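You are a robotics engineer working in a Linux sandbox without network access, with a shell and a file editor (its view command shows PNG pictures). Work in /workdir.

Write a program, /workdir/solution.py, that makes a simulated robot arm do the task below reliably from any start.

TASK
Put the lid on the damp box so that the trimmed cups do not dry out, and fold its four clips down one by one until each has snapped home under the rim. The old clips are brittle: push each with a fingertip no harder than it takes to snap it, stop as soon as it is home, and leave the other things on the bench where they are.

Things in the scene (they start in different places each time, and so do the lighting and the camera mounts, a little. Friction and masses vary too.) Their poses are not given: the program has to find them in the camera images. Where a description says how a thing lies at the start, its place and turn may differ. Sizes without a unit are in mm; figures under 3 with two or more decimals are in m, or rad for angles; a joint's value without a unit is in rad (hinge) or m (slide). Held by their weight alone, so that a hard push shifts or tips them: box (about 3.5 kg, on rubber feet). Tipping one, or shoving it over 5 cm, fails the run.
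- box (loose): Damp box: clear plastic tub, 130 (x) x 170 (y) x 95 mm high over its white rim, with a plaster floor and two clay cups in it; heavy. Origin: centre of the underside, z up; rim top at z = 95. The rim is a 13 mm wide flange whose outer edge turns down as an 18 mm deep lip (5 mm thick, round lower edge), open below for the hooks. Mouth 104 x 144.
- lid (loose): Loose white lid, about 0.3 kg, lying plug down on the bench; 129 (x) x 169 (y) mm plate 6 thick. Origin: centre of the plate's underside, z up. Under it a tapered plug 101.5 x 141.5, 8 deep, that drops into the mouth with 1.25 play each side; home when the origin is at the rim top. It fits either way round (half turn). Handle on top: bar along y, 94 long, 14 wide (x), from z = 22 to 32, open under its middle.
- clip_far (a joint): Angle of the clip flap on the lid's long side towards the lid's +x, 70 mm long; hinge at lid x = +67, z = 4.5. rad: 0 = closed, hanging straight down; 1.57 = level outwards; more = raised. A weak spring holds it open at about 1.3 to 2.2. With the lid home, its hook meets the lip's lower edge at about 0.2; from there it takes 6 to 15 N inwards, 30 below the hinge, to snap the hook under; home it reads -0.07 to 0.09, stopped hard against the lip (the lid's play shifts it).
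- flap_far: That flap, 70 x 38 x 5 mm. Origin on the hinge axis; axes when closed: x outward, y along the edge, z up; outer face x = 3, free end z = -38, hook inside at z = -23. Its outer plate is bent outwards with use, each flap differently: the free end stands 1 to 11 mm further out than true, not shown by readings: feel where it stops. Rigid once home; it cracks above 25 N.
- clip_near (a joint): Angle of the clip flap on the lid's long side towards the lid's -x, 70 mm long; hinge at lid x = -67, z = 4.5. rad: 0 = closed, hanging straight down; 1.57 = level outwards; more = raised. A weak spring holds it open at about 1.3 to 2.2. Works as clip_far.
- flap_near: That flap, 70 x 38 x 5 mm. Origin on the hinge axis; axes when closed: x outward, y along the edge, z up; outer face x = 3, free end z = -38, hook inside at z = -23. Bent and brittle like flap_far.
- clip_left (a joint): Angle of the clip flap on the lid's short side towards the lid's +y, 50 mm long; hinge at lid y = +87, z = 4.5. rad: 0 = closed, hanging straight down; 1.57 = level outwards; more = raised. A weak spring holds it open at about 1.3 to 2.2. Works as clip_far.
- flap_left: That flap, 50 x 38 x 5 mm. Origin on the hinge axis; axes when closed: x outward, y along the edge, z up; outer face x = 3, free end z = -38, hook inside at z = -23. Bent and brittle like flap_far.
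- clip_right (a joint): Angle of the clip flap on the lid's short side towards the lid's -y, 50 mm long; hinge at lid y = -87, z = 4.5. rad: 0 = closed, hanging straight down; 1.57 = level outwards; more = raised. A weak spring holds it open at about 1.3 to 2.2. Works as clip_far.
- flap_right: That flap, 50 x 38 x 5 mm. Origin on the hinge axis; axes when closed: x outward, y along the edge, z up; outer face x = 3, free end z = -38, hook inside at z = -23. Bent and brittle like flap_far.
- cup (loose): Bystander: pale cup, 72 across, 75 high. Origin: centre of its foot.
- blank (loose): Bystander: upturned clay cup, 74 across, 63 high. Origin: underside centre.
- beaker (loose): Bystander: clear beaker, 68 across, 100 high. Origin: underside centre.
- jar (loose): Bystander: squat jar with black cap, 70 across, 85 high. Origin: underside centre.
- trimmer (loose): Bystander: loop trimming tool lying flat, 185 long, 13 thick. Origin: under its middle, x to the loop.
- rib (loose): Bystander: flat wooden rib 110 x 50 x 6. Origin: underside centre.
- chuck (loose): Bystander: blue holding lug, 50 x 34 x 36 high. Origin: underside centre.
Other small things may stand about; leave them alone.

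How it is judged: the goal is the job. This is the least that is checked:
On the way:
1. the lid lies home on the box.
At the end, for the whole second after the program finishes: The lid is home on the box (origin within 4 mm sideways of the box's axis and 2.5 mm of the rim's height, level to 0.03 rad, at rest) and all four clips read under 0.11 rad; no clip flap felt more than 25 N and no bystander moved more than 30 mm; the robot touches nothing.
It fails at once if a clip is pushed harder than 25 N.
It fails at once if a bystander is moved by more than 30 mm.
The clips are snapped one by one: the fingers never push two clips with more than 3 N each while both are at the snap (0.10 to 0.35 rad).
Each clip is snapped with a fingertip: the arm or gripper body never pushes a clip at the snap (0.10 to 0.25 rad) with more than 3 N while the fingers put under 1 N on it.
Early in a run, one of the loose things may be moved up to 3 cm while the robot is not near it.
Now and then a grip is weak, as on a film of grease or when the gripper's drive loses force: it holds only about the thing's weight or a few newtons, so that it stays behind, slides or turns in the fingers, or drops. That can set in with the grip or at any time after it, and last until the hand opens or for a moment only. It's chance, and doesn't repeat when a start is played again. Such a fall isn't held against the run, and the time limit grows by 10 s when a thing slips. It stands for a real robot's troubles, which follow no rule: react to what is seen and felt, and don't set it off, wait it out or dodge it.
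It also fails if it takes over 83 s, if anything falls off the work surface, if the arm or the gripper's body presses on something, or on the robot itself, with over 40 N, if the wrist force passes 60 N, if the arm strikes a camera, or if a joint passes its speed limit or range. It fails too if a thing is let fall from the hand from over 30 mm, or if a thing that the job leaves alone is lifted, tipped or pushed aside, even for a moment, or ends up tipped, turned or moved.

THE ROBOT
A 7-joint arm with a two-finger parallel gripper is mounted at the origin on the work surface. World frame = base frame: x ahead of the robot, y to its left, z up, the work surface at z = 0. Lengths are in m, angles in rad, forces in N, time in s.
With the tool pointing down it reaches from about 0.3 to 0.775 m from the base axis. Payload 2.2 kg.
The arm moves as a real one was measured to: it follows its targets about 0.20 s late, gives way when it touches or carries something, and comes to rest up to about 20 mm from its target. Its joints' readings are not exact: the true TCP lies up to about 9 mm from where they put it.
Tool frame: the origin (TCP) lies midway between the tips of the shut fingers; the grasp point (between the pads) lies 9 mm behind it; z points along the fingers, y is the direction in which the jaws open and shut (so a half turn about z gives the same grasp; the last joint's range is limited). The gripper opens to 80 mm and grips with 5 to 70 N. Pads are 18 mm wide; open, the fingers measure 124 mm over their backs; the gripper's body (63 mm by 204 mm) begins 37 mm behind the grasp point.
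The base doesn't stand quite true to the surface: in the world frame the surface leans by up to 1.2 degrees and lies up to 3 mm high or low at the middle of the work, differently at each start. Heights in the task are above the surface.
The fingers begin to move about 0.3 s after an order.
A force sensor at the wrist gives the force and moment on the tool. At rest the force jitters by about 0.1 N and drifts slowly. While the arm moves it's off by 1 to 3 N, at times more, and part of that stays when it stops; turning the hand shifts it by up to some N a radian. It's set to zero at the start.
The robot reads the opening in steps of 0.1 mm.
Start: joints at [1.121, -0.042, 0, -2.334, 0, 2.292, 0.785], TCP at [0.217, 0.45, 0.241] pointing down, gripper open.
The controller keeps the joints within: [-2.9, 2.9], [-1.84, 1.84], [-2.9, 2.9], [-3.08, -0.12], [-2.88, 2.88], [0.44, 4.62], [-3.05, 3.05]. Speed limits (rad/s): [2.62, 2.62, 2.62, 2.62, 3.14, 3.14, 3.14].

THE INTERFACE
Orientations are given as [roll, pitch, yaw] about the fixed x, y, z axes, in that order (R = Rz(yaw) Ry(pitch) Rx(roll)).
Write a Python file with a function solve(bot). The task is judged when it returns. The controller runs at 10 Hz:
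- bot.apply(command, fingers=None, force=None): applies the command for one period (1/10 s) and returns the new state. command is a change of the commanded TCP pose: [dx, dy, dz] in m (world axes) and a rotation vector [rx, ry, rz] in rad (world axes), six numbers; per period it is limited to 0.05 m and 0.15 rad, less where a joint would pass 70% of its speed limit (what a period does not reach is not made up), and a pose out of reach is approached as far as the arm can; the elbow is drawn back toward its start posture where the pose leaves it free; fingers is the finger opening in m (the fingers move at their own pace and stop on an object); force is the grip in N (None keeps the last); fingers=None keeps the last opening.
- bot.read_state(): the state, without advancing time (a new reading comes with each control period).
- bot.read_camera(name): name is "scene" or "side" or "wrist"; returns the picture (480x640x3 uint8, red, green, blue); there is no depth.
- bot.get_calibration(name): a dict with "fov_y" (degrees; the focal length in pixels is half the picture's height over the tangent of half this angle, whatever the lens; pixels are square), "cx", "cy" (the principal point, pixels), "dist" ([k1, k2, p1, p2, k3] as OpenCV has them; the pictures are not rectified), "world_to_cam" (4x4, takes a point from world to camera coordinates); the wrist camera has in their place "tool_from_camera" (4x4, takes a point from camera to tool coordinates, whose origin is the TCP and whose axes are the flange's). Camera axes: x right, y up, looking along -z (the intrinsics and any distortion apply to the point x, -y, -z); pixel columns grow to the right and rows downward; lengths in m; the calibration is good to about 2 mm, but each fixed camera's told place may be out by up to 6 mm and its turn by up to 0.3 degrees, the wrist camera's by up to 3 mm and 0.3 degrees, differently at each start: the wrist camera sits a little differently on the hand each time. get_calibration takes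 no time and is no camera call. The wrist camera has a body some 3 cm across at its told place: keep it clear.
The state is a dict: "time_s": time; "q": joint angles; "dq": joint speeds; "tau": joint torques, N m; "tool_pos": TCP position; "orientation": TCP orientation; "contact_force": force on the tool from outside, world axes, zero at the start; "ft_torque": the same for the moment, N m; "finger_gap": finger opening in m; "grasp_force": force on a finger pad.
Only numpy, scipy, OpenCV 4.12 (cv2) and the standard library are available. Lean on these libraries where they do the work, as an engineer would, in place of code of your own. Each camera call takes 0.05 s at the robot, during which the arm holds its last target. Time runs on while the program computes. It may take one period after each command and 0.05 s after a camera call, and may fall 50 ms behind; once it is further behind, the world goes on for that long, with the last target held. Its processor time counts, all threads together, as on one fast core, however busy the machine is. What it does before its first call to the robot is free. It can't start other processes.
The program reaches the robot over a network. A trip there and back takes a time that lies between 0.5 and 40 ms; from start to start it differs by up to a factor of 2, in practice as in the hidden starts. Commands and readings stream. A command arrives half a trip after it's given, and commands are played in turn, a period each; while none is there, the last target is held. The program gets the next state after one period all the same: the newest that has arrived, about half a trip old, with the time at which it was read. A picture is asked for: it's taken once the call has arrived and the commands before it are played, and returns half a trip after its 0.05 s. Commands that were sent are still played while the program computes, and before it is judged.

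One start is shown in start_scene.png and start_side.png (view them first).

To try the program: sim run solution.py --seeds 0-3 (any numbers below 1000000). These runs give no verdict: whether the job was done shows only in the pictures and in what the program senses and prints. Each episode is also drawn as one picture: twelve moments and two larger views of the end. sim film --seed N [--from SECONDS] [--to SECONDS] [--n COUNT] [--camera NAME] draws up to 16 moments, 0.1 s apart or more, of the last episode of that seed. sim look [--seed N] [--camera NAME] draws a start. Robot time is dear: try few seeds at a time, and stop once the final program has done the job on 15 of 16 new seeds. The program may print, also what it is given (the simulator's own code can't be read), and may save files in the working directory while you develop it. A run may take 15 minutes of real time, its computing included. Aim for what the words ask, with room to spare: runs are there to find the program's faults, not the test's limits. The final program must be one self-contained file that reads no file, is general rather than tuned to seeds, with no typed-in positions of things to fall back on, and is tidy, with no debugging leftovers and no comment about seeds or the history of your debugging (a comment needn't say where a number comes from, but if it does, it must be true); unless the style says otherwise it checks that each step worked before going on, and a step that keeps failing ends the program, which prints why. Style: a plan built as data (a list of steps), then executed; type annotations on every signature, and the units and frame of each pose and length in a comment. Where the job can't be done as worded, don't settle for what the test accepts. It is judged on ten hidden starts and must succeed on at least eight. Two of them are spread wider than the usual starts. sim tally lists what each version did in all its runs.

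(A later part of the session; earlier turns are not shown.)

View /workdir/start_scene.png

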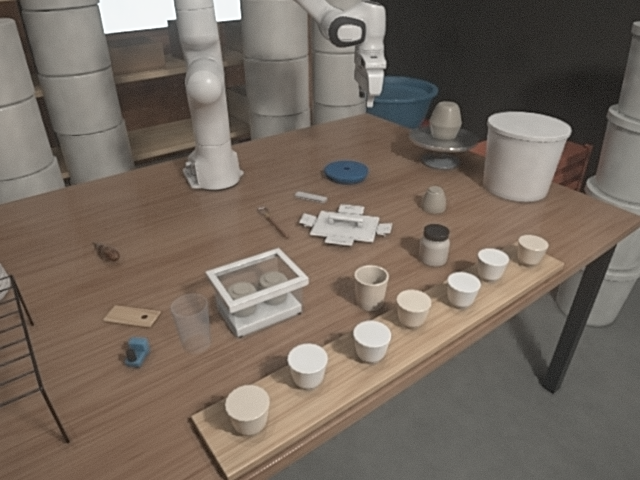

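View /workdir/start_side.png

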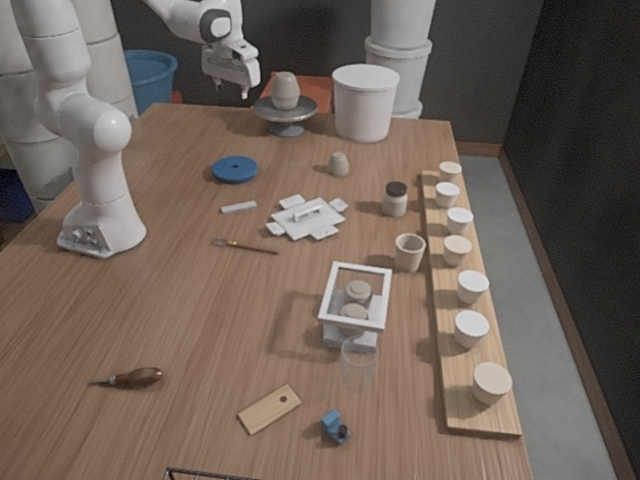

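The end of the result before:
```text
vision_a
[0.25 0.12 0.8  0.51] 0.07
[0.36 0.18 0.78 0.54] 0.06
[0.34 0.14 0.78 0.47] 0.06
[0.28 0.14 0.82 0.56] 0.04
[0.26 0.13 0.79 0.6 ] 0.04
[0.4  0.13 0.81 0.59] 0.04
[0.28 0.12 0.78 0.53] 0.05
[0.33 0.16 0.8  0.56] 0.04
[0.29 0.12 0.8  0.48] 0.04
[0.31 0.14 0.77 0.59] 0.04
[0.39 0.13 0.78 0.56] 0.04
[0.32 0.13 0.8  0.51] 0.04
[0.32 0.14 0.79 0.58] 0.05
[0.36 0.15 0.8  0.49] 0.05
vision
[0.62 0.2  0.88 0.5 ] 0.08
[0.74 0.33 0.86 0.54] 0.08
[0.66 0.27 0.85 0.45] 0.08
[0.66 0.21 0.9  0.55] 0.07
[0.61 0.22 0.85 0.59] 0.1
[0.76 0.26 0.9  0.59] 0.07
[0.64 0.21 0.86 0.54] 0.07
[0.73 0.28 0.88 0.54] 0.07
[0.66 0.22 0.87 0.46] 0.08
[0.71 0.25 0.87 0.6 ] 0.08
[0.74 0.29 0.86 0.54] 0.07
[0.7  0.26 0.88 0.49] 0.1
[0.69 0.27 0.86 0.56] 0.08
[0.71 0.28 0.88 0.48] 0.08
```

```bash
cd /workdir; cat > dev/control.py <<'E'


# ---------------------------------------------------------------- arm

PERIOD = 0.1                       # s
# Modified DH rows (a in m, d in m, alpha in rad) of the arm.
LINKS = ((0.0, 0.333, 0.0), (0.0, 0.0, -np.pi / 2), (0.0, 0.316, np.pi / 2), (0.0825, 0.0, np.pi / 2),
         (-0.0825, 0.384, -np.pi / 2), (0.0, 0.0, np.pi / 2), (0.088, 0.0, np.pi / 2))
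STICTION = np.array([0.010, 0.010, 0.006, 0.011, 0.016, 0.016, 0.016])   # rad of lead that frees a joint
TRAVEL_SPEED = 0.32                # m/s, mean
TURN_SPEED = 1.1                   # rad/s, mean


class StepFailed(Exception):
    """A step's check did not pass."""


class Arm:
    """Moves the measured TCP (world frame, m) along a reference, against the joints' stiction."""

    def __init__(self, bot: Any) -> None:
        self.bot = bot
        self.state: dict[str, Any] = bot.read_state()
        self.history = [self.tool] * 4   # latest reference poses, newest last
        self.trim = np.zeros(6)          # integrated error: m, rad, world axes
        self.lead = np.zeros(6)          # commanded pose less reference pose: m, rad, world axes
        self.grip: dict[str, float] = {}

    @property
    def tool(self) -> Array:
        """Measured TCP pose, world frame, m."""
        return pose(self.state["tool_pos"], self.state["orientation"])

    @property
    def reference(self) -> Array:
        """Pose at which the TCP is wanted now, world frame, m."""
        return self.history[-1]

    @property
    def force(self) -> Array:
        """Force on the tool, N, world axes."""
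        return np.asarray(self.state["contact_force"])

    def jacobian(self) -> Array:
        """6 x 7, from joint motion (rad) to TCP motion (m, rad; world axes)."""
        frame, columns = np.eye(4), []
        for (a, d, alpha), angle in zip(LINKS, self.state["q"]):
            frame = frame @ pose((a, 0, 0), (alpha, 0, 0)) @ pose((0, 0, d), (0, 0, angle))
            columns.append(np.r_[np.cross(frame[:3, 2], self.state["tool_pos"] - frame[:3, 3]), frame[:3, 2]])
        return np.array(columns).T

    def set_fingers(self, opening: float, force: float) -> None:
        """Order an opening (m) and a grip (N) with the next command."""
        self.grip = {"fingers": opening, "force": force}

    def send(self, target: Array, lead: Array) -> None:
        """Command `target` (world frame, m) plus `lead` (m, rad; world axes) for one period."""
        command = difference(target, self.reference) + lead - self.lead
        self.state = self.bot.apply(command.tolist(), **self.grip)
        self.history, self.lead, self.grip = [*self.history[1:], target], lead, {}

    def track(self, target: Array, precise: bool) -> None:
        """One period towards `target` (world frame, m); `precise` corrects the measured error."""
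        if not precise:
            self.trim *= 0.8
            self.send(target, 0.5 * (self.lead + self.trim))
            return
        late = 0.7 * difference(self.history[-3], self.tool) + 0.3 * difference(self.history[-4], self.tool)
        self.trim += 0.07 * np.clip(late, -0.02, 0.02)
        jacobian = self.jacobian()
        wanted = np.linalg.pinv(jacobian) @ (late + difference(target, self.history[-3]))
        self.send(target, self.trim + jacobian @ (STICTION * np.clip(wanted / 0.007, -1, 1)))

    def move(self, target: Array, speed: float = TRAVEL_SPEED, precise: bool = False) -> None:
        """Straight, eased move to `target` (world frame, m) at a mean `speed` (m/s)."""
        start = self.reference
        twist = difference(target, start)
        distance, angle = np.linalg.norm(twist[:3]), np.linalg.norm(twist[3:])
        duration = max(distance / speed, np.sqrt(6 * distance / 1.5), angle / TURN_SPEED, 0.2)
        for u in np.linspace(0, 1, int(np.ceil(duration / PERIOD)) + 1)[1:]:
            self.track(shifted(start, twist * u * u * (3 - 2 * u)), precise)

    def wait(self, duration: float) -> None:
        """Hold the commanded pose for `duration` (s)."""
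        for _ in range(round(duration / PERIOD)):
            self.send(self.reference, self.lead)

    def settle(self, tolerance: float, timeout: float) -> None:
        """Servo until the TCP rests within `tolerance` (m) of the reference, or for `timeout` (s)."""
        for _ in range(round(timeout / PERIOD)):
            before = self.tool
            self.track(self.reference, True)
            if (size(difference(self.reference, self.tool)) < tolerance
                    and size(difference(self.tool, before)) < 0.4 * tolerance):
                break
        dbg('settle', _, difference(self.reference, self.tool)*1e3)

    def come_to_rest(self) -> None:
        """Hold the commanded pose until the TCP is still."""
        for count in range(10):
            before = self.tool
            self.wait(PERIOD)
            if count and size(difference(self.tool, before)) < 0.0005:
                return

    def let_go(self) -> None:
        """Take the load off a contact: command the pose at which the TCP is."""
        self.trim = np.zeros(6)
        self.send(self.tool, np.zeros(6))
        self.history = [self.reference] * 4

    def view(self, name: str) -> View:
        """A picture from camera `name`; the wrist camera needs the arm at rest."""
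        image = self.bot.read_camera(name)
        self.state = self.bot.read_state()
        return make_view(image, self.bot.get_calibration(name), self.tool)


def size(twist: Array) -> float:
    """How far (m) a twist (m, rad) moves a point 70 mm from its origin, roughly."""
    return float(np.linalg.norm(np.r_[twist[:3], 0.07 * twist[3:]]))


def raised(frame: Array, height: float) -> Array:
    """`frame` (world frame) moved up by `height` (m)."""
    return shifted(frame, np.array([0, 0, height, 0, 0, 0]))


# ---------------------------------------------------------------- job

BENCH = np.array([0.28, -0.48]), np.array([0.80, 0.48])   # m, world x, y: corners of the area searched
FIXED_CAMERAS = ("scene", "side")
GRASP = pose((0.0, 0.002, 0.018), (np.pi, 0.0, np.pi / 2))   # TCP in the lid frame, m
HANDLE_TOP = 0.032                 # m, lid frame z
HANDLE_WIDTH = 0.014               # m
LOOK_HEIGHT = 0.095                # m above the grasp pose, for a wrist picture
CARRY_CLEARANCE = 0.035            # m, lid origin above the rim top while carried
GRIP_FORCE = 50.0                  # N
WRIST_SPREAD = np.array([0.01, 0.01, 0.01, 0.02, 0.02, 0.1])     # m, rad: wrist fit, world axes
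FIXED_SPREAD = np.array([0.01, 0.01, 1e-4, 1e-4, 1e-4, 0.1])     # m, rad: fixed camera fit, world axes

HINGE_HEIGHT = 0.0045              # m, lid frame z
TIP_HALF_WIDTH = 0.009             # m, from the TCP to the pushing edge of the fingertips
PUSH_RADIUS = 0.033                # m, from the hinge to the fingertips' edge on the flap
PUSH_TILT = 0.14                   # rad, by which the fingertips lead the hand


@dataclass(frozen=True)
class Clip:
    """One clip, in the lid frame."""

    name: str
    heading: float      # rad about z, from +x to the flap's outward direction
    distance: float     # m, from the lid's origin to the hinge
    hand_yaw: float     # rad about z, of the tool's x axis while pushing


CLIPS = (Clip("left", np.pi / 2, 0.087, np.pi / 2), Clip("right", -np.pi / 2, 0.087, np.pi / 2),
         Clip("near", np.pi, 0.067, 0.0), Clip("far", 0.0, 0.067, 0.0))


@dataclass
class Job:
    """What is known so far. Poses are in the world frame (m) unless said otherwise."""

    arm: Arm
    rim: Array = field(default_factory=pose)
    lid: Array = field(default_factory=pose)
    lid_in_tool: Array = field(default_factory=pose)    # tool frame, m
    rim_seen_from: dict[str, Array] = field(default_factory=dict)   # rim pose per fixed camera


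def require(condition: bool, reason: str) -> None:
    """Fail the current step with `reason` unless `condition` holds."""
    if not condition:
        raise StepFailed(reason)


def turned_near(frame: Array, yaw: float) -> Array:
    """`frame` (world frame, m) or its half turn, whichever heads closer to `yaw` (rad)."""
    return frame if np.cos(yaw_of(frame) - yaw) >= 0 else frame @ pose(rpy=(0, 0, np.pi))


def look_at(arm: Arm, shape: Shape, guess: Array, name: str) -> tuple[Array, View]:
    """Measure a thing near `guess` with the wrist camera, from straight above (world frame, m)."""
    for _ in range(3):
        arm.move(raised(guess @ GRASP, LOOK_HEIGHT))
        arm.come_to_rest()
        view = arm.view("wrist")
        rough, score = search([view], shape, guess[2, 3], guess[:2, 3] - 0.06, guess[:2, 3] + 0.06, 0)
        require(score > 0.4, f"the wrist camera does not see the {name}")
        found, support = fit(view, shape, turned_near(rough, yaw_of(guess)), WRIST_SPREAD, (16, 8, 3, 2))
        dbg('look', name, score, support, desc(found))
        if support.min() > 0.45 and np.linalg.norm(found[:2, 3] - guess[:2, 3]) < 0.035:
            return found, view
        guess = turned_near(rough, yaw_of(guess))
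    raise StepFailed(f"the {name}'s edges do not fit its shape")


def survey(job: Job) -> None:
    """Find the box and the lid roughly with the fixed cameras."""
    views = [job.arm.view(name) for name in FIXED_CAMERAS]
    job.rim, rim_score = search(views, RIM, RIM_HEIGHT, *BENCH, 2)
    job.lid, lid_score = search(views, LID, PLUG_DEPTH, *BENCH, 2)
    dbg('survey', desc(job.rim), rim_score, desc(job.lid), lid_score)
    require(rim_score > 0.45, "no open box in view")
    require(lid_score > 0.65, "no lid in view")


def measure_box(job: Job) -> None:
    """Measure the rim from above."""
    job.rim, _ = look_at(job.arm, RIM, job.rim, "box")


def measure_lid(job: Job) -> None:
    """Measure the lid from above."""
    arm = job.arm
    guess = turned_near(job.lid, np.arctan2(job.lid[1, 3], job.lid[0, 3]) - 0.3)
    over = raised(guess @ GRASP, LOOK_HEIGHT)
    over[2, 3] = arm.reference[2, 3] - 0.04
    arm.move(over)
    job.lid, _ = look_at(arm, LID, guess, "lid")


def grasp_lid(job: Job) -> None:
    arm = job.arm
    arm.set_fingers(0.045, GRIP_FORCE)
    arm.move(job.lid @ GRASP, 0.1, True)
    arm.settle(0.0015, 1.2)
    arm.set_fingers(0.0, GRIP_FORCE)
    for _ in range(15):
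        arm.wait(PERIOD)
        dbg('close', arm.state['finger_gap'], arm.state['grasp_force'], arm.force)
        if arm.state["grasp_force"] > 0.5 * GRIP_FORCE:
            break
    arm.wait(0.1)
    require(abs(arm.state["finger_gap"] - HANDLE_WIDTH) < 0.003, "the handle is not between the fingers")
    job.lid_in_tool = np.linalg.inv(arm.tool) @ job.lid


def check_grip(job: Job) -> None:
    arm = job.arm
    view = arm.view("wrist")
    found, support = fit(view, LID, arm.tool @ job.lid_in_tool, np.array([.004, .004, .003, .02, .02, .02]), (24, 10, 4, 2))
    dbg('in hand', desc(job.lid_in_tool), desc(np.linalg.inv(arm.tool) @ found), support, arm.force, arm.state['finger_gap'])
    job.lid_in_tool = np.linalg.inv(arm.tool) @ found


def carry_lid(job: Job) -> None:
    arm = job.arm
    arm.move(raised(arm.reference, job.rim[2, 3] - job.lid[2, 3] + CARRY_CLEARANCE))
    arm.move(raised(job.rim, CARRY_CLEARANCE) @ np.linalg.inv(job.lid_in_tool), 0.25)
    arm.come_to_rest()
    check_grip(job)


def seat_lid(job: Job) -> None:
    arm = job.arm
    home = job.rim @ np.linalg.inv(job.lid_in_tool)
    arm.move(raised(home, 0.015), 0.05, True)
    arm.settle(0.001, 2.0)
    free = arm.force
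    for height in np.arange(0.0135, -0.012, -0.0015):
        arm.track(raised(home, height), True)
        dbg('seat', height*1e3, difference(arm.tool, home)*1e3, arm.force - free, arm.state['ft_torque'])
        if (arm.force - free)[2] > 8:
            break
    arm.let_go()
    arm.set_fingers(0.045, GRIP_FORCE)
    arm.wait(0.7)


def check_lid(job: Job) -> None:
    job.arm.set_fingers(0.08, GRIP_FORCE)
    job.lid, _ = look_at(job.arm, LID, job.rim, "lid")
    dbg('lid on rim', difference(job.lid, job.rim)*1e3)


def press_lid(job: Job) -> None:
    arm = job.arm
    top = job.lid @ pose((0, 0, HANDLE_TOP), (np.pi, 0, np.pi / 2))
    arm.set_fingers(0.0, GRIP_FORCE)
    arm.move(raised(top, 0.02), 0.06, True)
    arm.move(raised(top, 0.008), 0.05, True)
    arm.settle(0.002, 0.5)
    free = arm.force
    for height in np.arange(0.007, -0.015, -0.0012):
        arm.track(raised(top, height), True)
        dbg('press', height*1e3, difference(arm.tool, top)*1e3, arm.force - free, arm.state['finger_gap'])
        if (arm.force - free)[2] > 4:
            break
    job.lid = raised(job.lid, arm.tool[2, 3] - top[2, 3])
    arm.let_go()
    arm.move(raised(arm.reference, 0.025))


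def snap_clip(job: Job, clip: Clip) -> None:
    arm = job.arm
    hinge = job.lid @ pose(rpy=(0, 0, clip.heading)) @ pose((clip.distance, 0, HINGE_HEIGHT))
    hand = pose(rpy=(0, PUSH_TILT, 0)) @ pose(rpy=(np.pi, 0, clip.hand_yaw - clip.heading))
    edge_to_tcp = TIP_HALF_WIDTH * np.array([np.cos(PUSH_TILT), 0, -np.sin(PUSH_TILT)])

    def at(out: float, up: float) -> Array:
        return hinge @ pose(edge_to_tcp + (out, 0, up)) @ hand

    arm.move(at(0.012, 0.050))
    for out, up in ((0.013, 0.044), (0.016, 0.036), (0.021, 0.028), (0.026, 0.020), (0.029, 0.011), (0.031, 0.002), (0.031, -0.006), (0.030, -0.013), (0.0275, -0.019), (0.025, -0.022), (0.023, -0.024)):
        arm.track(at(out, up), True)
    arm.settle(0.002, 1.0)
    free = arm.force
    arm.view("wrist")
    outs = []
    for count in range(70):
        edge = transform(np.linalg.inv(hinge), arm.tool[:3, 3]) - edge_to_tcp
        force = hinge[:3, :3].T @ (arm.force - free)
        outs.append(edge[0])
        dbg('push', clip.name, edge*1e3, force, round(float(np.linalg.norm(force)),1), hinge[:3,:3].T@difference(arm.tool, at(0,0))[3:]*1e3)
        if np.linalg.norm(force) > 19:
            break
        radial = edge * (1, 0, 1) / np.hypot(edge[0], edge[2])
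        step = 0.0010 * np.array([radial[2], 0, -radial[0]])
        if np.linalg.norm(force) < 3:
            step += 0.1 * (PUSH_RADIUS - edge @ radial) * radial
        arm.send(shifted(arm.reference, np.r_[hinge[:3, :3] @ step, 0, 0, 0]), arm.lead)
    arm.let_go()
    arm.move(at(edge[0] + 0.012, edge[2]))
    arm.come_to_rest()
    arm.view("wrist")
    arm.move(at(edge[0] + 0.016, 0.050))


def solve(bot: Any) -> None:
    job = Job(Arm(bot))
    for f in (survey, measure_box, measure_lid, grasp_lid, carry_lid, seat_lid, check_lid, press_lid):
        f(job)
    for clip in CLIPS:
        snap_clip(job, clip)
    job.arm.set_fingers(0.08, 20)
    job.arm.move(raised(job.lid @ GRASP, LOOK_HEIGHT))
    job.arm.come_to_rest()
    job.arm.view("wrist")
E
cat > dev/rec.py <<'E'


import pickle, traceback
np.set_printoptions(precision=2,suppress=True,linewidth=200)
_R=None
def desc(T): return np.r_[T[:3,3]*1e3,np.degrees(Rotation.from_matrix(T[:3,:3]).as_euler('xyz'))].round(1)
def dbg(*a): _R.msgs.append((_R.t,a))
class Rec:
    def __init__(s,b): s.b=b; s.log=[]; s.shots=[]; s.msgs=[]; s.t=0
    def apply(s,c,**k):
        st=s.b.apply(c,**k); s.t=st['time_s']; s.log.append((c,k,st)); return st
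    def read_state(s): return s.b.read_state()
    def get_calibration(s,n): return s.b.get_calibration(n)
    def read_camera(s,n):
        i=s.b.read_camera(n); s.shots.append((n,i,s.b.read_state())); return i
_solve=solve
def solve(bot):
    global _R
    _R=Rec(bot)
    try: _solve(_R)
    except Exception: print(traceback.format_exc())
    finally:
        cal={n:bot.get_calibration(n) for n in('scene','side','wrist')}
        k='%06d'%(abs(cal['scene']['world_to_cam'][0,3])*1e6); print('key',k,'t',_R.t)
        pickle.dump({'cal':cal,'log':_R.log,'shots':_R.shots,'msgs':_R.msgs},open(f'/workdir/dev/data/r_{k}.pkl','wb'))
E
cat > dev/show.py <<'E'
import sys,pickle,numpy as np,cv2
np.set_printoptions(precision=2,suppress=True,linewidth=200)
D=pickle.load(open(f'/workdir/dev/data/r_{sys.argv[1]}.pkl','rb'))
skip=sys.argv[2].split(',') if len(sys.argv)>2 else []
for t,a in D['msgs']:
    if a[0] not in skip: print('%.1f'%t,*[round(x,4) if isinstance(x,float) else x for x in a])
im=[cv2.putText(i[:,:,::-1].copy(),'%.1f'%s['time_s'],(5,25),0,.8,(0,255,255),2) for n,i,s in D['shots'] if n=='wrist']
im=[cv2.resize(i,(480,360),interpolation=cv2.INTER_AREA) for i in im]
if im:
    im+=[im[0]*0]*(-len(im)%4); cv2.imwrite('/workdir/pics/m.png',np.vstack([np.hstack(im[i:i+4]) for i in range(0,len(im),4)]))
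E
cat dev/vision.py dev/control.py dev/rec.py > dev/try.py; sim run dev/try.py --seeds 0 && python3 dev/show.py 324541
```

```text
seed 0: ran (64.5 s, 0.5 s of it while the program computed)
  peaks (forces smoothed over 0.04 s; joint_speed as a share of its limit): {'wrist_N': 21.27, 'joint_speed': 0.64}
  printed:
    key 324541 t 63.125
seed 0 drawn, picture: /workdir/pics/film_16_0.png
1 run
0.0 survey [500. 190.  95.   0.   0. -15.] 0.6204 [ 475.  -140.     8.     0.     0.   -67.5] 0.8841
2.2 look box 0.6992 [0.85 0.55 1.   0.65] [515.2 171.4 104.8   0.2  -0.  -16.1]
4.6 look lid 0.8216 [1.  1.  0.5 1. ] [ 493.2 -138.9   11.6    0.     0.4  -65.7]
7.0 settle 11 [ 0.44 -1.09  1.95 -3.58 -3.7  -4.82]
7.1 close 0.045 0.0 [ 0.81 -0.2  -0.02]
7.2 close 0.045 0.0 [ 0.93 -0.4   0.04]
7.3 close 0.045 0.0 [ 1.3  -0.44 -0.19]
7.4 close 0.0402 0.0 [ 0.93 -0.58  0.02]
7.5 close 0.0309 0.0 [ 1.08 -0.38 -0.23]
7.6 close 0.0211 0.0 [ 1.29 -0.5  -0.16]
7.7 close 0.0135 50.0005 [ 0.87 -0.37  0.15]
10.6 in hand [  -3.4    2.6   15.8 -179.7    0.2   90.5] [  -2.8    0.3   15.4 -179.7    0.1   90. ] [0.52 0.21 0.97 0.  ] [-0.38  0.28 -3.34] 0.0135
13.2 settle 19 [ 0.67 -1.39  2.37  4.28 -4.27 -2.41]
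13.3 seat 13.5 [ 0.24 -1.05 12.86 -5.23  3.56 -1.25] [-0.09 -0.47 -0.59] [-0.03  0.    0.  ]
13.4 seat 12.0 [ 0.92 -3.1  12.84 -4.99  3.66 -3.73] [ 0.15 -0.6  -0.17] [-0.05 -0.01 -0.  ]
13.5 seat 10.5 [ 0.99 -3.16 12.85 -3.75  3.85 -3.53] [-0.32 -0.74 -0.11] [-0.06 -0.    0.  ]
13.6 seat 9.0 [ 0.15 -1.34 12.36 -3.56  4.91 -0.47] [ 0.23 -0.72 -0.1 ] [-0.03 -0.02  0.  ]
13.7 seat 7.5 [-1.47  1.17 10.45 -4.24  7.28  4.78] [ 0.1  -0.09  0.18] [ 0.02  0.   -0.  ]
13.8 seat 6.0 [-2.76  2.32  7.49 -5.33  9.76  7.64] [-0.11  0.04  0.09] [0.06 0.   0.01]
13.9 seat 4.5 [-2.77  1.07  4.59 -6.3  10.9   5.69] [-0.51  0.3  -0.15] [0.04 0.02 0.  ]
14.0 seat 3.0 [-1.42 -0.53  3.11 -4.42  8.13 -0.12] [-0.61  1.13  0.79] [ 0.3  -0.    0.01]
14.1 seat 1.5 [-0.33 -1.04  3.01 -2.35  4.72 -3.44] [0.02 0.65 0.09] [0.18 0.02 0.  ]
14.2 seat 0.0 [-0.05 -1.09  3.05 -2.01  3.67 -3.62] [-0.7  -0.24  0.16] [-0.03  0.13  0.02]
14.3 seat -1.5 [-0.08 -0.54  2.5  -1.94  3.01 -1.64] [ 0.07 -0.46  0.15] [-0.03 -0.01  0.01]
14.4 seat -3.0 [-0.51  0.26  0.69 -2.28  3.79  0.65] [-0.03 -0.51  0.48] [-0.01  0.01  0.  ]
14.5 seat -4.5 [-0.75  0.79 -1.33 -2.54  4.1   1.72] [-2.21 -0.89  5.82] [-0.11  0.46  0.  ]
14.6 seat -6.0 [-0.74  0.78 -1.34 -2.92  3.91  1.82] [-1.95 -0.18  4.03] [ 0.05  0.4  -0.  ]
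14.7 seat -7.5 [-0.74  0.76 -1.38 -3.11  3.65  1.92] [-2.91 -0.1   5.54] [ 0.06  0.6  -0.01]
14.8 seat -9.0 [-0.74  0.74 -1.43 -3.09  3.46  1.76] [-3.64 -0.36  7.38] [0.02 0.78 0.  ]
14.9 seat -10.5 [-0.73  0.78 -1.46 -2.84  3.02  1.39] [-4.08 -0.41  8.21] [0.01 0.85 0.01]
16.8 look lid 0.8749 [1. 1. 1. 1.] [515.3 170.4 103.1  -0.1  -0.3 -16.1]
16.8 lid on rim [ 0.13 -1.08 -1.71 -7.6  -2.85  0.47]
18.9 settle 4 [-0.75 -1.29 -0.04 -6.67  0.61 -2.51]
19.0 press 7.0 [ 0.72  1.91  8.12  6.72 -1.29  3.82] [-0.35 -0.3  -0.34] 0.0004
19.1 press 5.8 [ 0.68  1.99  8.12  6.53 -1.32  4.11] [-0.3  -0.28 -0.3 ] 0.0004
19.2 press 4.6 [ 0.88  1.39  8.11  6.16 -1.46  3.21] [-0.49  0.12 -0.21] 0.0004
19.3 press 3.4 [ 0.92  0.48  7.76  5.39 -0.94  2.03] [-0.51 -0.19 -0.28] 0.0004
19.4 press 2.2 [ 0.56 -0.09  6.57  4.28  1.11  1.72] [-0.46  0.   -0.21] 0.0004
19.5 press 1.0 [-0.04 -0.08  4.82  3.14  3.84  2.48] [-0.1  -0.23 -0.21] 0.0004
19.6 press -0.2 [-0.42  0.49  3.17  2.65  4.99  3.9 ] [-0.22  0.35 -0.23] 0.0004
19.7 press -1.4 [-0.64  1.03  1.66  2.54  5.5   4.97] [-0.27  0.1  -0.09] 0.0004
19.8 press -2.6 [-0.54  1.09  1.15  2.65  5.12  5.05] [-2.34  0.23  4.02] 0.0004
23.1 settle 9 [-4.71 -1.01  0.06  1.62  2.96  5.39]
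23.1 push left [ 25.4   -4.14 -24.08] [-0.09  0.23  0.04] 0.2 [-3.3   0.74 -5.13]
23.3 push left [ 25.51  -4.04 -24.08] [-0.14  0.08 -0.12] 0.2 [-3.3   0.75 -4.86]
23.4 push left [ 25.49  -3.98 -24.13] [-0.08 -0.04 -0.04] 0.1 [-3.22  0.84 -4.81]
23.5 push left [ 25.4   -3.88 -24.3 ] [-0.01 -0.13  0.38] 0.4 [-3.2   0.78 -4.76]
23.6 push left [ 25.34  -3.77 -24.59] [ 0.06 -0.24  0.33] 0.4 [-3.44  0.32 -4.33]
23.7 push left [ 24.93  -3.69 -25.08] [-0.15  0.04  0.11] 0.2 [-3.56  0.2  -3.99]
23.8 push left [ 24.17  -3.7  -25.73] [-0.07 -0.05  0.26] 0.3 [-3.62  0.42 -3.74]
23.9 push left [ 23.26  -3.72 -26.41] [-0.14  0.01  0.12] 0.2 [-3.69  0.78 -3.56]
24.0 push left [ 22.33  -3.73 -27.05] [ 0.34 -0.19  0.18] 0.4 [-3.78  1.13 -3.4 ]
24.1 push left [ 21.93  -3.79 -27.25] [0.51 0.2  0.39] 0.7 [-4.53  0.32 -3.  ]
24.2 push left [ 21.83  -3.71 -27.24] [0.86 0.04 0.63] 1.1 [-5.32 -0.82 -2.43]
24.3 push left [ 21.61  -3.7  -27.37] [ 1.18 -0.16  0.48] 1.3 [-6.15 -1.79 -1.86]
24.4 push left [ 21.33  -3.74 -27.55] [1.46 0.15 0.8 ] 1.7 [-6.92 -2.74 -1.49]
24.5 push left [ 21.13  -3.71 -27.64] [1.51 0.16 0.98] 1.8 [-7.7  -3.71 -0.94]
24.6 push left [ 20.91  -3.68 -27.78] [2.13 0.29 1.22] 2.5 [-8.46 -4.66 -0.38]
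24.7 push left [ 20.69  -3.68 -27.91] [2.66 0.32 1.24] 2.9 [-9.23 -5.64  0.09]
24.8 push left [ 20.42  -3.66 -28.08] [2.72 0.73 1.35] 3.1 [-9.97 -6.5   0.56]
24.9 push left [ 20.14  -3.66 -28.23] [3.14 0.14 1.44] 3.5 [-10.69  -7.37   0.96]
25.0 push left [ 19.84  -3.66 -28.43] [3.23 0.68 1.58] 3.7 [-11.38  -8.16   1.42]
25.1 push left [ 19.45  -3.63 -28.67] [3.23 0.28 1.94] 3.8 [-11.92  -8.73   1.72]
25.2 push left [ 18.99  -3.64 -28.94] [3.22 0.37 2.  ] 3.8 [-12.43  -9.18   2.02]
25.3 push left [ 18.39  -3.6  -29.3 ] [3.23 0.39 1.88] 3.8 [-12.72  -9.29   2.3 ]
25.4 push left [ 17.34  -3.59 -29.85] [2.78 0.44 1.67] 3.3 [-12.61  -8.62   2.29]
25.5 push left [ 14.87  -3.54 -31.05] [2.45 0.8  0.97] 2.8 [-11.06  -5.33   1.6 ]
25.6 push left [ 14.61  -3.6  -31.22] [3.24 0.61 1.71] 3.7 [-12.11  -7.29   1.78]
25.7 push left [ 14.57  -3.55 -31.22] [3.57 0.42 2.21] 4.2 [-12.96  -8.44   2.25]
25.8 push left [ 14.52  -3.56 -31.24] [3.89 0.43 2.58] 4.7 [-13.78  -9.55   2.73]
25.9 push left [ 14.48  -3.53 -31.27] [4.3  0.55 2.7 ] 5.1 [-14.61 -10.75   3.21]
26.0 push left [ 14.44  -3.55 -31.25] [4.29 0.51 2.81] 5.2 [-15.46 -12.13   3.62]
26.1 push left [ 14.39  -3.52 -31.28] [4.71 0.46 3.31] 5.8 [-16.16 -13.46   3.96]
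26.2 push left [ 14.35  -3.52 -31.28] [5.01 0.32 2.87] 5.8 [-16.9  -14.88   4.27]
26.3 push left [ 14.29  -3.52 -31.29] [5.53 0.36 3.27] 6.4 [-17.65 -16.28   4.55]
26.4 push left [ 14.24  -3.49 -31.33] [5.77 0.35 3.36] 6.7 [-18.34 -17.62   4.89]
26.5 push left [ 14.2   -3.49 -31.32] [6.26 0.51 3.58] 7.2 [-19.11 -19.     5.23]
26.6 push left [ 14.14  -3.49 -31.34] [6.95 0.5  3.46] 7.8 [-19.85 -20.33   5.58]
26.7 push left [ 14.12  -3.49 -31.35] [7.08 0.49 3.92] 8.1 [-20.65 -21.75   5.89]
26.8 push left [ 14.07  -3.48 -31.34] [7.01 0.36 3.59] 7.9 [-21.41 -23.11   6.21]
26.9 push left [ 14.    -3.44 -31.41] [7.54 0.51 3.88] 8.5 [-22.12 -24.32   6.62]
27.0 push left [ 13.94  -3.45 -31.43] [7.82 0.47 4.22] 8.9 [-22.9  -25.69   6.87]
27.1 push left [ 13.95  -3.42 -31.43] [8.31 0.32 4.  ] 9.2 [-23.69 -27.07   7.29]
27.2 push left [ 13.89  -3.42 -31.45] [8.54 0.34 4.23] 9.5 [-24.47 -28.37   7.58]
27.3 push left [ 13.83  -3.42 -31.47] [9.22 0.23 4.24] 10.2 [-25.24 -29.66   7.85]
27.4 push left [ 13.81  -3.42 -31.47] [9.44 0.35 4.44] 10.4 [-26.04 -31.02   8.1 ]
27.5 push left [ 13.76  -3.43 -31.47] [9.72 0.29 4.56] 10.7 [-26.85 -32.34   8.37]
27.6 push left [ 13.73  -3.39 -31.52] [10.08  0.17  4.73] 11.1 [-27.59 -33.62   8.59]
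27.7 push left [ 13.7   -3.39 -31.51] [10.74  0.22  4.97] 11.8 [-28.41 -34.95   8.86]
27.8 push left [ 13.65  -3.4  -31.54] [11.12  0.35  5.03] 12.2 [-29.2  -36.23   9.11]
27.9 push left [ 13.62  -3.4  -31.54] [11.2   0.27  5.18] 12.3 [-30.   -37.56   9.33]
28.0 push left [ 13.59  -3.39 -31.57] [11.56  0.41  5.17] 12.7 [-30.8  -38.82   9.56]
28.1 push left [ 13.57  -3.38 -31.57] [12.06  0.11  5.67] 13.3 [-31.61 -40.12   9.88]
28.2 push left [ 13.54  -3.37 -31.57] [12.42  0.33  5.63] 13.6 [-32.42 -41.44  10.09]
28.3 push left [ 13.52  -3.37 -31.58] [12.95  0.58  5.5 ] 14.1 [-33.26 -42.74  10.37]
28.4 push left [ 13.48  -3.36 -31.58] [13.27  0.23  6.06] 14.6 [-34.05 -44.    10.56]
28.5 push left [ 13.45  -3.34 -31.6 ] [13.67  0.47  5.94] 14.9 [-34.85 -45.25  10.89]
28.6 push left [ 13.42  -3.34 -31.62] [13.71  0.34  6.18] 15.0 [-35.68 -46.53  11.1 ]
28.7 push left [ 13.4   -3.36 -31.62] [14.14  0.07  6.34] 15.5 [-36.54 -47.82  11.33]
28.8 push left [ 13.37  -3.32 -31.64] [14.75  0.21  6.55] 16.1 [-37.32 -49.05  11.63]
28.9 push left [ 13.34  -3.31 -31.68] [15.3   0.21  6.64] 16.7 [-38.11 -50.28  11.86]
29.0 push left [ 13.31  -3.31 -31.67] [15.48  0.21  6.66] 16.9 [-38.95 -51.53  12.15]
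29.1 push left [ 13.28  -3.32 -31.66] [15.9   0.39  7.04] 17.4 [-39.78 -52.81  12.36]
29.2 push left [ 13.25  -3.29 -31.71] [15.94 -0.13  7.14] 17.5 [-40.58 -54.01  12.65]
29.3 push left [ 13.23  -3.3  -31.7 ] [16.53  0.43  7.03] 18.0 [-41.45 -55.25  12.96]
29.4 push left [ 13.19  -3.29 -31.71] [16.67  0.15  7.24] 18.2 [-42.24 -56.5   13.15]
29.5 push left [ 13.16  -3.3  -31.71] [17.27  0.44  7.33] 18.8 [-43.08 -57.73  13.43]
29.6 push left [ 13.14  -3.28 -31.74] [17.52  0.4   7.35] 19.0 [-43.92 -58.94  13.73]
29.7 push left [ 13.12  -3.28 -31.74] [17.72  0.14  7.44] 19.2 [-44.74 -60.19  13.96]
34.4 settle 9 [ 1.92 -1.43  0.43 -2.96 -2.05 -5.27]
34.4 push right [ 22.2   -2.23 -24.41] [-0.77  0.2   0.22] 0.8 [-2.93  2.66  4.96]
34.6 push right [ 22.27  -2.21 -24.42] [-0.46  0.01  0.29] 0.5 [-3.14  3.12  4.55]
34.7 push right [ 22.24  -2.21 -24.41] [0.01 0.06 0.29] 0.3 [-3.34  3.55  4.09]
34.8 push right [ 22.19  -2.23 -24.41] [-0.17  0.06  0.31] 0.4 [-3.62  3.92  3.61]
34.9 push right [ 22.    -2.34 -24.45] [-0.17  0.37  0.24] 0.5 [-3.99  4.07  3.34]
35.0 push right [ 21.67  -2.53 -24.59] [-0.11  1.03 -0.04] 1.0 [-4.63  4.08  3.06]
35.1 push right [ 21.2   -2.64 -24.81] [0.02 1.32 0.13] 1.3 [-5.3   4.1   2.89]
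35.2 push right [ 20.46  -2.72 -25.18] [-0.17  1.06  0.11] 1.1 [-6.1   4.21  2.89]
35.3 push right [ 19.56  -2.8  -25.69] [-0.18  0.64  0.29] 0.7 [-7.    4.26  3.14]
35.4 push right [ 18.64  -2.8  -26.27] [-0.29  1.01  0.02] 1.1 [-7.33  4.3   3.2 ]
35.5 push right [ 17.7   -2.79 -26.91] [-0.2   1.16 -0.02] 1.2 [-7.41  4.3   3.27]
35.6 push right [ 16.73  -2.79 -27.59] [-0.18  1.02  0.15] 1.0 [-7.45  4.29  3.41]
35.7 push right [ 15.83  -2.77 -28.24] [-0.59  1.16  0.18] 1.3 [-7.48  4.24  3.44]
35.8 push right [ 15.51  -2.74 -28.79] [-0.02  0.52  0.93] 1.1 [-7.5   3.77  3.32]
35.9 push right [ 15.47  -2.71 -29.13] [0.61 0.47 1.03] 1.3 [-7.65  3.44  3.  ]
36.0 push right [ 15.43  -2.71 -29.49] [1.1  0.36 1.35] 1.8 [-7.69  2.98  2.7 ]
36.1 push right [ 15.36  -2.72 -29.84] [1.3  0.38 1.53] 2.0 [-7.75  2.48  2.4 ]
36.2 push right [ 15.31  -2.7  -30.14] [1.69 0.3  1.91] 2.6 [-7.74  1.97  2.02]
36.3 push right [ 15.24  -2.69 -30.4 ] [2.22 0.33 1.84] 2.9 [-7.75  1.45  1.76]
36.4 push right [ 15.17  -2.69 -30.63] [2.68 0.3  2.11] 3.4 [-7.75  0.92  1.46]
36.5 push right [ 15.11  -2.69 -30.82] [ 3.25 -0.16  2.42] 4.1 [-7.77  0.37  1.13]
36.6 push right [ 15.06  -2.68 -31.02] [3.37 0.03 2.7 ] 4.3 [-7.78 -0.19  0.8 ]
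36.7 push right [ 15.02  -2.67 -31.25] [ 3.55 -0.15  2.91] 4.6 [-7.76 -0.72  0.47]
36.8 push right [ 14.96  -2.66 -31.47] [ 4.19 -0.2   2.88] 5.1 [-7.72 -1.26  0.19]
36.9 push right [ 14.91  -2.66 -31.74] [ 4.76 -0.27  3.37] 5.8 [-7.75 -1.83 -0.15]
37.0 push right [ 14.84  -2.63 -32.  ] [ 4.92 -0.28  3.49] 6.0 [-7.73 -2.37 -0.46]
37.1 push right [ 14.68  -2.67 -32.41] [4.97 0.18 2.14] 5.4 [-7.91 -2.96 -0.72]
37.2 push right [ 14.42  -2.67 -33.25] [5.54 0.15 2.68] 6.2 [-8.14 -3.68 -1.01]
37.3 push right [ 14.1   -2.68 -33.99] [ 6.04 -0.02  2.81] 6.7 [-8.52 -4.35 -1.14]
37.4 push right [ 13.86  -2.68 -34.6 ] [ 6.59 -0.1   2.57] 7.1 [-8.87 -4.99 -1.38]
37.5 push right [ 13.61  -2.68 -35.19] [ 6.87 -0.02  2.42] 7.3 [-9.13 -5.62 -1.59]
37.6 push right [ 13.39  -2.65 -35.55] [ 7.48 -0.51  4.09] 8.5 [-9.28 -6.21 -1.74]
37.7 push right [ 13.34  -2.64 -35.52] [ 7.8  -0.74  3.9 ] 8.8 [-9.23 -6.69 -1.95]
37.8 push right [ 13.32  -2.67 -35.55] [ 8.13 -0.65  4.16] 9.2 [-9.32 -7.25 -2.26]
37.9 push right [ 13.27  -2.66 -35.59] [ 8.47 -0.61  4.53] 9.6 [-9.31 -7.81 -2.59]
38.0 push right [ 13.22  -2.65 -35.64] [ 8.89 -0.83  4.61] 10.1 [-9.3  -8.39 -2.8 ]
38.1 push right [ 13.16  -2.64 -35.68] [ 9.36 -0.97  4.97] 10.6 [-9.28 -8.94 -3.11]
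38.2 push right [ 13.12  -2.64 -35.73] [10.04 -0.99  5.25] 11.4 [-9.27 -9.55 -3.34]
38.3 push right [ 13.07  -2.64 -35.76] [10.1  -1.17  5.57] 11.6 [ -9.24 -10.1   -3.6 ]
38.4 push right [ 13.    -2.65 -35.8 ] [10.77 -1.18  5.77] 12.3 [ -9.25 -10.68  -3.9 ]
38.5 push right [ 12.97  -2.64 -35.86] [11.17 -1.44  6.29] 12.9 [ -9.29 -11.3   -4.14]
38.6 push right [ 12.91  -2.64 -35.89] [11.78 -1.31  6.62] 13.6 [ -9.26 -11.89  -4.36]
38.7 push right [ 12.86  -2.63 -35.92] [12.08 -1.63  6.64] 13.9 [ -9.23 -12.47  -4.63]
38.8 push right [ 12.81  -2.6  -35.95] [12.76 -1.77  7.27] 14.8 [ -9.21 -13.07  -4.88]
38.9 push right [ 12.76  -2.61 -35.99] [13.13 -1.76  7.3 ] 15.1 [ -9.25 -13.68  -5.14]
39.0 push right [ 12.71  -2.6  -36.04] [13.27 -2.22  7.75] 15.5 [ -9.21 -14.29  -5.33]
39.1 push right [ 12.65  -2.6  -36.08] [13.65 -2.31  8.05] 16.0 [ -9.23 -14.9   -5.59]
39.2 push right [ 12.6   -2.58 -36.13] [14.11 -2.39  8.24] 16.5 [ -9.22 -15.53  -5.81]
39.3 push right [ 12.57  -2.59 -36.17] [14.78 -2.67  8.66] 17.3 [ -9.21 -16.17  -6.07]
39.4 push right [ 12.5   -2.59 -36.2 ] [14.85 -2.82  8.86] 17.5 [ -9.19 -16.77  -6.27]
39.5 push right [ 12.46  -2.56 -36.23] [15.61 -2.9   9.36] 18.4 [ -9.11 -17.4   -6.51]
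39.6 push right [ 12.42  -2.57 -36.29] [15.96 -2.95  9.58] 18.8 [ -9.14 -18.04  -6.76]
39.7 push right [ 12.36  -2.55 -36.3 ] [16.49 -3.14  9.91] 19.5 [ -9.06 -18.66  -6.92]
44.8 settle 9 [  0.47   1.95  -0.71   4.72  -2.73 -24.95]
44.8 push near [ 23.01   1.8  -23.28] [-0.06 -0.16 -0.09] 0.2 [ 4.86 -1.37 23.55]
44.9 push near [ 23.14   1.5  -23.25] [-0.27 -0.28 -0.05] 0.4 [ 4.96 -0.66 24.06]
45.0 push near [ 23.13   1.34 -23.19] [-0.37 -0.19 -0.09] 0.4 [ 4.84 -0.12 23.77]
45.1 push near [ 22.84   1.44 -23.22] [-0.16  0.03 -0.02] 0.2 [ 4.51  0.4  22.25]
45.2 push near [ 22.58   1.43 -23.49] [-0.32  0.08  0.17] 0.4 [ 4.    0.68 20.53]
45.3 push near [ 22.19   1.34 -23.93] [-0.   -0.14  0.18] 0.2 [ 3.54  0.86 18.68]
45.4 push near [ 21.55   1.33 -24.45] [ 0.09 -0.01  0.37] 0.4 [ 3.17  1.09 16.53]
45.5 push near [ 20.87   1.3  -25.06] [-0.12  0.08  0.29] 0.3 [ 2.81  1.22 14.31]
45.6 push near [ 20.27   1.23 -25.76] [-0.14  0.11  0.36] 0.4 [ 2.54  1.17 12.13]
45.7 push near [ 19.7    1.17 -26.5 ] [ 0.   -0.    0.43] 0.4 [ 2.34  1.05 10.01]
45.8 push near [ 19.11   1.08 -27.21] [-0.04 -0.    0.57] 0.6 [2.09 0.92 7.75]
45.9 push near [ 18.51   0.97 -27.9 ] [ 0.21 -0.13  0.42] 0.5 [1.86 0.8  5.48]
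46.0 push near [ 17.85   0.87 -28.52] [ 0.15 -0.01  0.25] 0.3 [1.61 0.7  3.13]
46.1 push near [ 17.33   0.75 -28.94] [1.37 0.57 2.28] 2.7 [1.45 0.51 1.95]
46.2 push near [ 17.25   0.71 -28.96] [1.67 0.63 2.25] 2.9 [1.4  0.18 1.56]
46.3 push near [ 17.18   0.73 -28.97] [1.88 0.54 2.31] 3.0 [ 1.42 -0.21  1.61]
46.4 push near [ 17.05   0.72 -29.05] [2.51 0.48 2.65] 3.7 [ 1.38 -0.67  1.64]
46.5 push near [ 16.92   0.7  -29.12] [2.82 0.66 3.06] 4.2 [ 1.39 -1.13  1.82]
46.6 push near [ 16.83   0.66 -29.21] [3.27 1.27 3.71] 5.1 [ 1.41 -1.6   2.14]
46.7 push near [ 16.73   0.62 -29.3 ] [3.88 0.74 3.9 ] 5.6 [ 1.42 -2.07  2.38]
46.8 push near [ 16.62   0.62 -29.42] [4.2  1.34 4.76] 6.5 [ 1.43 -2.59  2.59]
46.9 push near [ 16.49   0.57 -29.5 ] [4.79 1.11 5.08] 7.1 [ 1.39 -3.06  2.81]
47.0 push near [ 16.38   0.53 -29.6 ] [5.23 1.43 5.68] 7.9 [ 1.34 -3.57  3.03]
47.1 push near [ 16.29   0.53 -29.62] [6.14 1.39 6.13] 8.8 [ 1.22 -4.02  3.23]
47.2 push near [ 16.22   0.53 -29.71] [6.34 1.71 6.53] 9.3 [ 1.16 -4.58  3.41]
47.3 push near [ 16.15   0.49 -29.76] [6.99 1.45 6.95] 10.0 [ 1.04 -5.08  3.7 ]
47.4 push near [ 16.04   0.48 -29.81] [7.35 2.05 7.71] 10.9 [ 0.91 -5.57  3.85]
47.5 push near [ 15.89   0.46 -29.9 ] [7.52 1.48 7.17] 10.5 [ 0.78 -6.06  4.07]
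47.6 push near [ 15.76   0.41 -30.06] [8.42 2.12 8.49] 12.1 [ 0.71 -6.68  4.23]
47.7 push near [ 15.73   0.41 -30.07] [8.86 2.19 8.78] 12.7 [ 0.52 -7.19  4.45]
47.8 push near [ 15.65   0.38 -30.11] [9.2  2.16 9.15] 13.2 [ 0.29 -7.71  4.59]
47.9 push near [ 15.57   0.34 -30.18] [9.73 2.5  9.8 ] 14.0 [ 0.1  -8.28  4.66]
48.0 push near [ 15.54   0.32 -30.2 ] [10.22  2.39 10.32] 14.7 [-0.15 -8.8   4.83]
48.1 push near [ 15.49   0.32 -30.25] [10.92  2.74 10.92] 15.7 [-0.36 -9.38  4.9 ]
48.2 push near [ 15.43   0.31 -30.31] [11.42  3.02 11.04] 16.2 [-0.6  -9.94  5.02]
48.3 push near [ 15.33   0.26 -30.34] [12.21  3.25 11.99] 17.4 [ -0.9  -10.45   5.04]
48.4 push near [ 15.31   0.24 -30.38] [12.77  3.04 12.31] 18.0 [ -1.15 -11.03   5.17]
48.5 push near [ 15.24   0.22 -30.43] [12.14  2.99 11.29] 16.8 [ -1.44 -11.57   5.24]
48.6 push near [ 14.96   0.08 -30.75] [12.53  3.32 12.06] 17.7 [ -1.48 -12.24   5.41]
48.7 push near [ 14.75   0.03 -31.01] [13.68  3.44 13.87] 19.8 [ -1.56 -12.95   5.28]
53.2 settle 9 [ -5.05  -2.7    0.12  -7.63   2.48 -22.12]
53.2 push far [ 27.49   3.27 -24.15] [ 0.09 -0.04 -0.23] 0.3 [ 7.22 -0.68 21.02]
53.4 push far [ 27.95   2.39 -24.18] [ 0.07  0.05 -0.25] 0.3 [ 6.31 -0.96 19.69]
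53.5 push far [ 27.94   1.98 -24.3 ] [0.03 0.06 0.39] 0.4 [ 5.91 -0.65 19.05]
53.6 push far [ 27.23   1.99 -24.66] [ 0.09 -0.12 -0.22] 0.3 [ 5.48  0.19 18.92]
53.7 push far [ 26.3    2.2  -25.17] [ 0.07  0.17 -0.28] 0.3 [ 5.26  0.51 18.94]
53.8 push far [ 25.29   2.4  -25.74] [-0.2  -0.07 -0.34] 0.4 [ 5.11  0.64 18.99]
53.9 push far [ 24.3    2.5  -26.28] [-0.09 -0.2  -0.23] 0.3 [ 5.02  0.73 19.09]
54.0 push far [ 23.36   2.49 -26.81] [-0.19 -0.27 -0.13] 0.4 [ 4.98  0.8  19.01]
54.1 push far [ 22.44   2.48 -27.29] [-0.19 -0.11  0.15] 0.3 [ 5.    0.86 19.  ]
54.2 push far [ 21.57   2.45 -27.73] [0.17 0.05 0.16] 0.2 [ 5.02  0.77 18.95]
54.3 push far [ 21.04   2.42 -28.06] [ 0.61 -0.22  0.19] 0.7 [ 5.27 -0.23 18.81]
54.4 push far [ 20.43   2.42 -28.49] [ 0.42  0.25 -0.2 ] 0.5 [ 5.53 -0.79 18.59]
54.5 push far [ 19.67   2.43 -29.01] [ 0.41  0.37 -0.54] 0.8 [ 5.65 -1.07 18.51]
54.6 push far [ 18.8    2.41 -29.64] [ 0.56  0.26 -0.41] 0.7 [ 5.58 -1.06 18.46]
54.7 push far [ 17.94   2.41 -30.17] [ 0.31  0.29 -0.52] 0.7 [ 5.59 -1.15 18.39]
54.8 push far [ 17.05   2.43 -30.69] [ 0.47  0.31 -0.57] 0.8 [ 5.56 -1.22 18.41]
54.9 push far [ 16.16   2.44 -31.17] [ 0.58  0.22 -0.73] 1.0 [ 5.55 -1.3  18.41]
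55.0 push far [ 15.21   2.42 -31.64] [ 0.34  0.26 -0.62] 0.7 [ 5.49 -1.21 18.4 ]
55.1 push far [ 14.26   2.46 -32.02] [ 0.17  0.05 -1.03] 1.0 [ 5.51 -1.22 18.46]
55.2 push far [ 13.37   2.41 -32.38] [ 1.21 -0.08 -1.05] 1.6 [ 5.5  -1.38 18.38]
55.3 push far [ 13.31   2.41 -32.36] [ 1.51  0.23 -0.82] 1.7 [ 6.04 -3.71 18.03]
55.4 push far [ 13.24   2.42 -32.38] [ 2.03  0.26 -0.82] 2.2 [ 6.76 -5.64 17.61]
55.5 push far [ 13.18   2.45 -32.36] [ 2.65  0.62 -1.02] 2.9 [ 7.4  -7.52 17.3 ]
55.6 push far [ 13.1    2.43 -32.41] [ 3.13  0.41 -1.17] 3.4 [ 7.94 -9.36 16.91]
55.7 push far [ 13.04   2.5  -32.38] [ 3.8   0.49 -1.09] 4.0 [  8.56 -11.36  16.69]
55.8 push far [ 12.98   2.5  -32.4 ] [ 4.22  0.54 -0.81] 4.3 [  9.13 -13.25  16.4 ]
55.9 push far [ 12.91   2.5  -32.42] [ 4.34  0.42 -0.75] 4.4 [  9.69 -15.07  16.09]
56.0 push far [ 12.87   2.53 -32.42] [ 4.58  0.57 -0.95] 4.7 [ 10.25 -16.95  15.86]
56.1 push far [ 12.79   2.55 -32.45] [ 5.16  0.66 -0.56] 5.2 [ 10.82 -18.7   15.67]
56.2 push far [ 12.74   2.56 -32.46] [ 5.61  0.64 -0.54] 5.7 [ 11.39 -20.52  15.4 ]
56.3 push far [ 12.71   2.57 -32.46] [ 6.06  0.55 -0.52] 6.1 [ 11.97 -22.39  15.12]
56.4 push far [ 12.63   2.59 -32.47] [ 6.51  0.72 -0.49] 6.6 [ 12.54 -24.16  14.98]
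56.5 push far [ 12.57   2.59 -32.5 ] [ 6.78  0.75 -0.36] 6.8 [ 13.1  -25.94  14.68]
56.6 push far [ 12.53   2.61 -32.49] [ 7.34  0.67 -0.08] 7.4 [ 13.68 -27.77  14.43]
56.7 push far [ 12.47   2.65 -32.49] [ 7.7   0.68 -0.26] 7.7 [ 14.27 -29.59  14.26]
56.8 push far [ 12.4    2.64 -32.54] [8.05 0.76 0.07] 8.1 [ 14.82 -31.33  14.01]
56.9 push far [ 12.35   2.65 -32.54] [ 8.26  0.63 -0.03] 8.3 [ 15.37 -33.15  13.79]
57.0 push far [ 12.27   2.68 -32.59] [8.64 0.66 0.35] 8.7 [ 15.96 -34.87  13.57]
57.1 push far [ 12.21   2.69 -32.6 ] [9.06 0.93 0.57] 9.1 [ 16.53 -36.67  13.36]
57.2 push far [ 12.17   2.71 -32.61] [9.53 1.01 0.35] 9.6 [ 17.09 -38.46  13.12]
57.3 push far [ 12.1    2.72 -32.66] [9.77 0.86 0.58] 9.8 [ 17.64 -40.19  12.9 ]
57.4 push far [ 12.05   2.76 -32.65] [10.47  0.84  0.37] 10.5 [ 18.25 -42.04  12.75]
57.5 push far [ 11.98   2.76 -32.69] [10.83  0.9   0.38] 10.9 [ 18.8  -43.72  12.5 ]
57.6 push far [ 11.93   2.74 -32.71] [11.21  1.1   0.71] 11.3 [ 19.37 -45.5   12.29]
57.7 push far [ 11.87   2.78 -32.71] [11.59  0.78  0.68] 11.6 [ 19.98 -47.24  12.13]
57.8 push far [ 11.79   2.82 -32.74] [12.02  1.09  0.67] 12.1 [ 20.59 -49.    11.99]
57.9 push far [ 11.76   2.83 -32.75] [12.65  1.16  0.92] 12.7 [ 21.19 -50.77  11.69]
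58.0 push far [ 11.61   2.84 -32.85] [12.69  1.18  0.77] 12.8 [ 21.77 -52.28  11.57]
58.1 push far [ 11.59   2.87 -32.82] [13.33  1.3   0.9 ] 13.4 [ 22.42 -54.1   11.42]
58.2 push far [ 11.55   2.86 -32.84] [13.7   1.37  0.94] 13.8 [ 23.03 -55.82  11.13]
58.3 push far [ 11.43   2.9  -32.9 ] [13.81  1.46  1.27] 13.9 [ 23.67 -57.43  11.05]
58.4 push far [ 11.37   2.91 -32.92] [14.34  1.43  1.28] 14.5 [ 24.27 -59.16  10.88]
58.5 push far [ 11.33   2.91 -32.93] [14.81  1.44  1.18] 14.9 [ 24.9  -60.86  10.68]
58.6 push far [ 11.14   2.93 -33.05] [15.44  1.4   1.33] 15.6 [ 25.48 -62.23  10.53]
58.7 push far [ 11.08   2.93 -33.08] [15.62  1.74  1.13] 15.8 [ 26.08 -63.95  10.44]
58.8 push far [ 11.01   2.97 -33.09] [16.18  1.4   1.07] 16.3 [ 26.78 -65.64  10.28]
58.9 push far [ 10.99   2.97 -33.1 ] [16.22  1.68  1.12] 16.3 [ 27.43 -67.37  10.02]
59.0 push far [ 10.96   2.97 -33.09] [16.67  1.68  0.99] 16.8 [ 28.09 -69.1    9.76]
59.1 push far [ 10.9    2.99 -33.1 ] [17.38  1.61  1.3 ] 17.5 [ 28.76 -70.76   9.57]
59.2 push far [ 10.86   2.98 -33.11] [17.69  1.63  1.52] 17.8 [ 29.43 -72.46   9.34]
59.3 push far [ 10.81   3.01 -33.1 ] [18.13  1.62  1.51] 18.3 [ 30.11 -74.15   9.17]
59.4 push far [ 10.77   3.04 -33.1 ] [18.38  1.78  1.69] 18.5 [ 30.8  -75.85   8.94]
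59.5 push far [ 10.68   3.04 -33.15] [18.86  1.9   1.46] 19.0 [ 31.46 -77.42   8.73]
```

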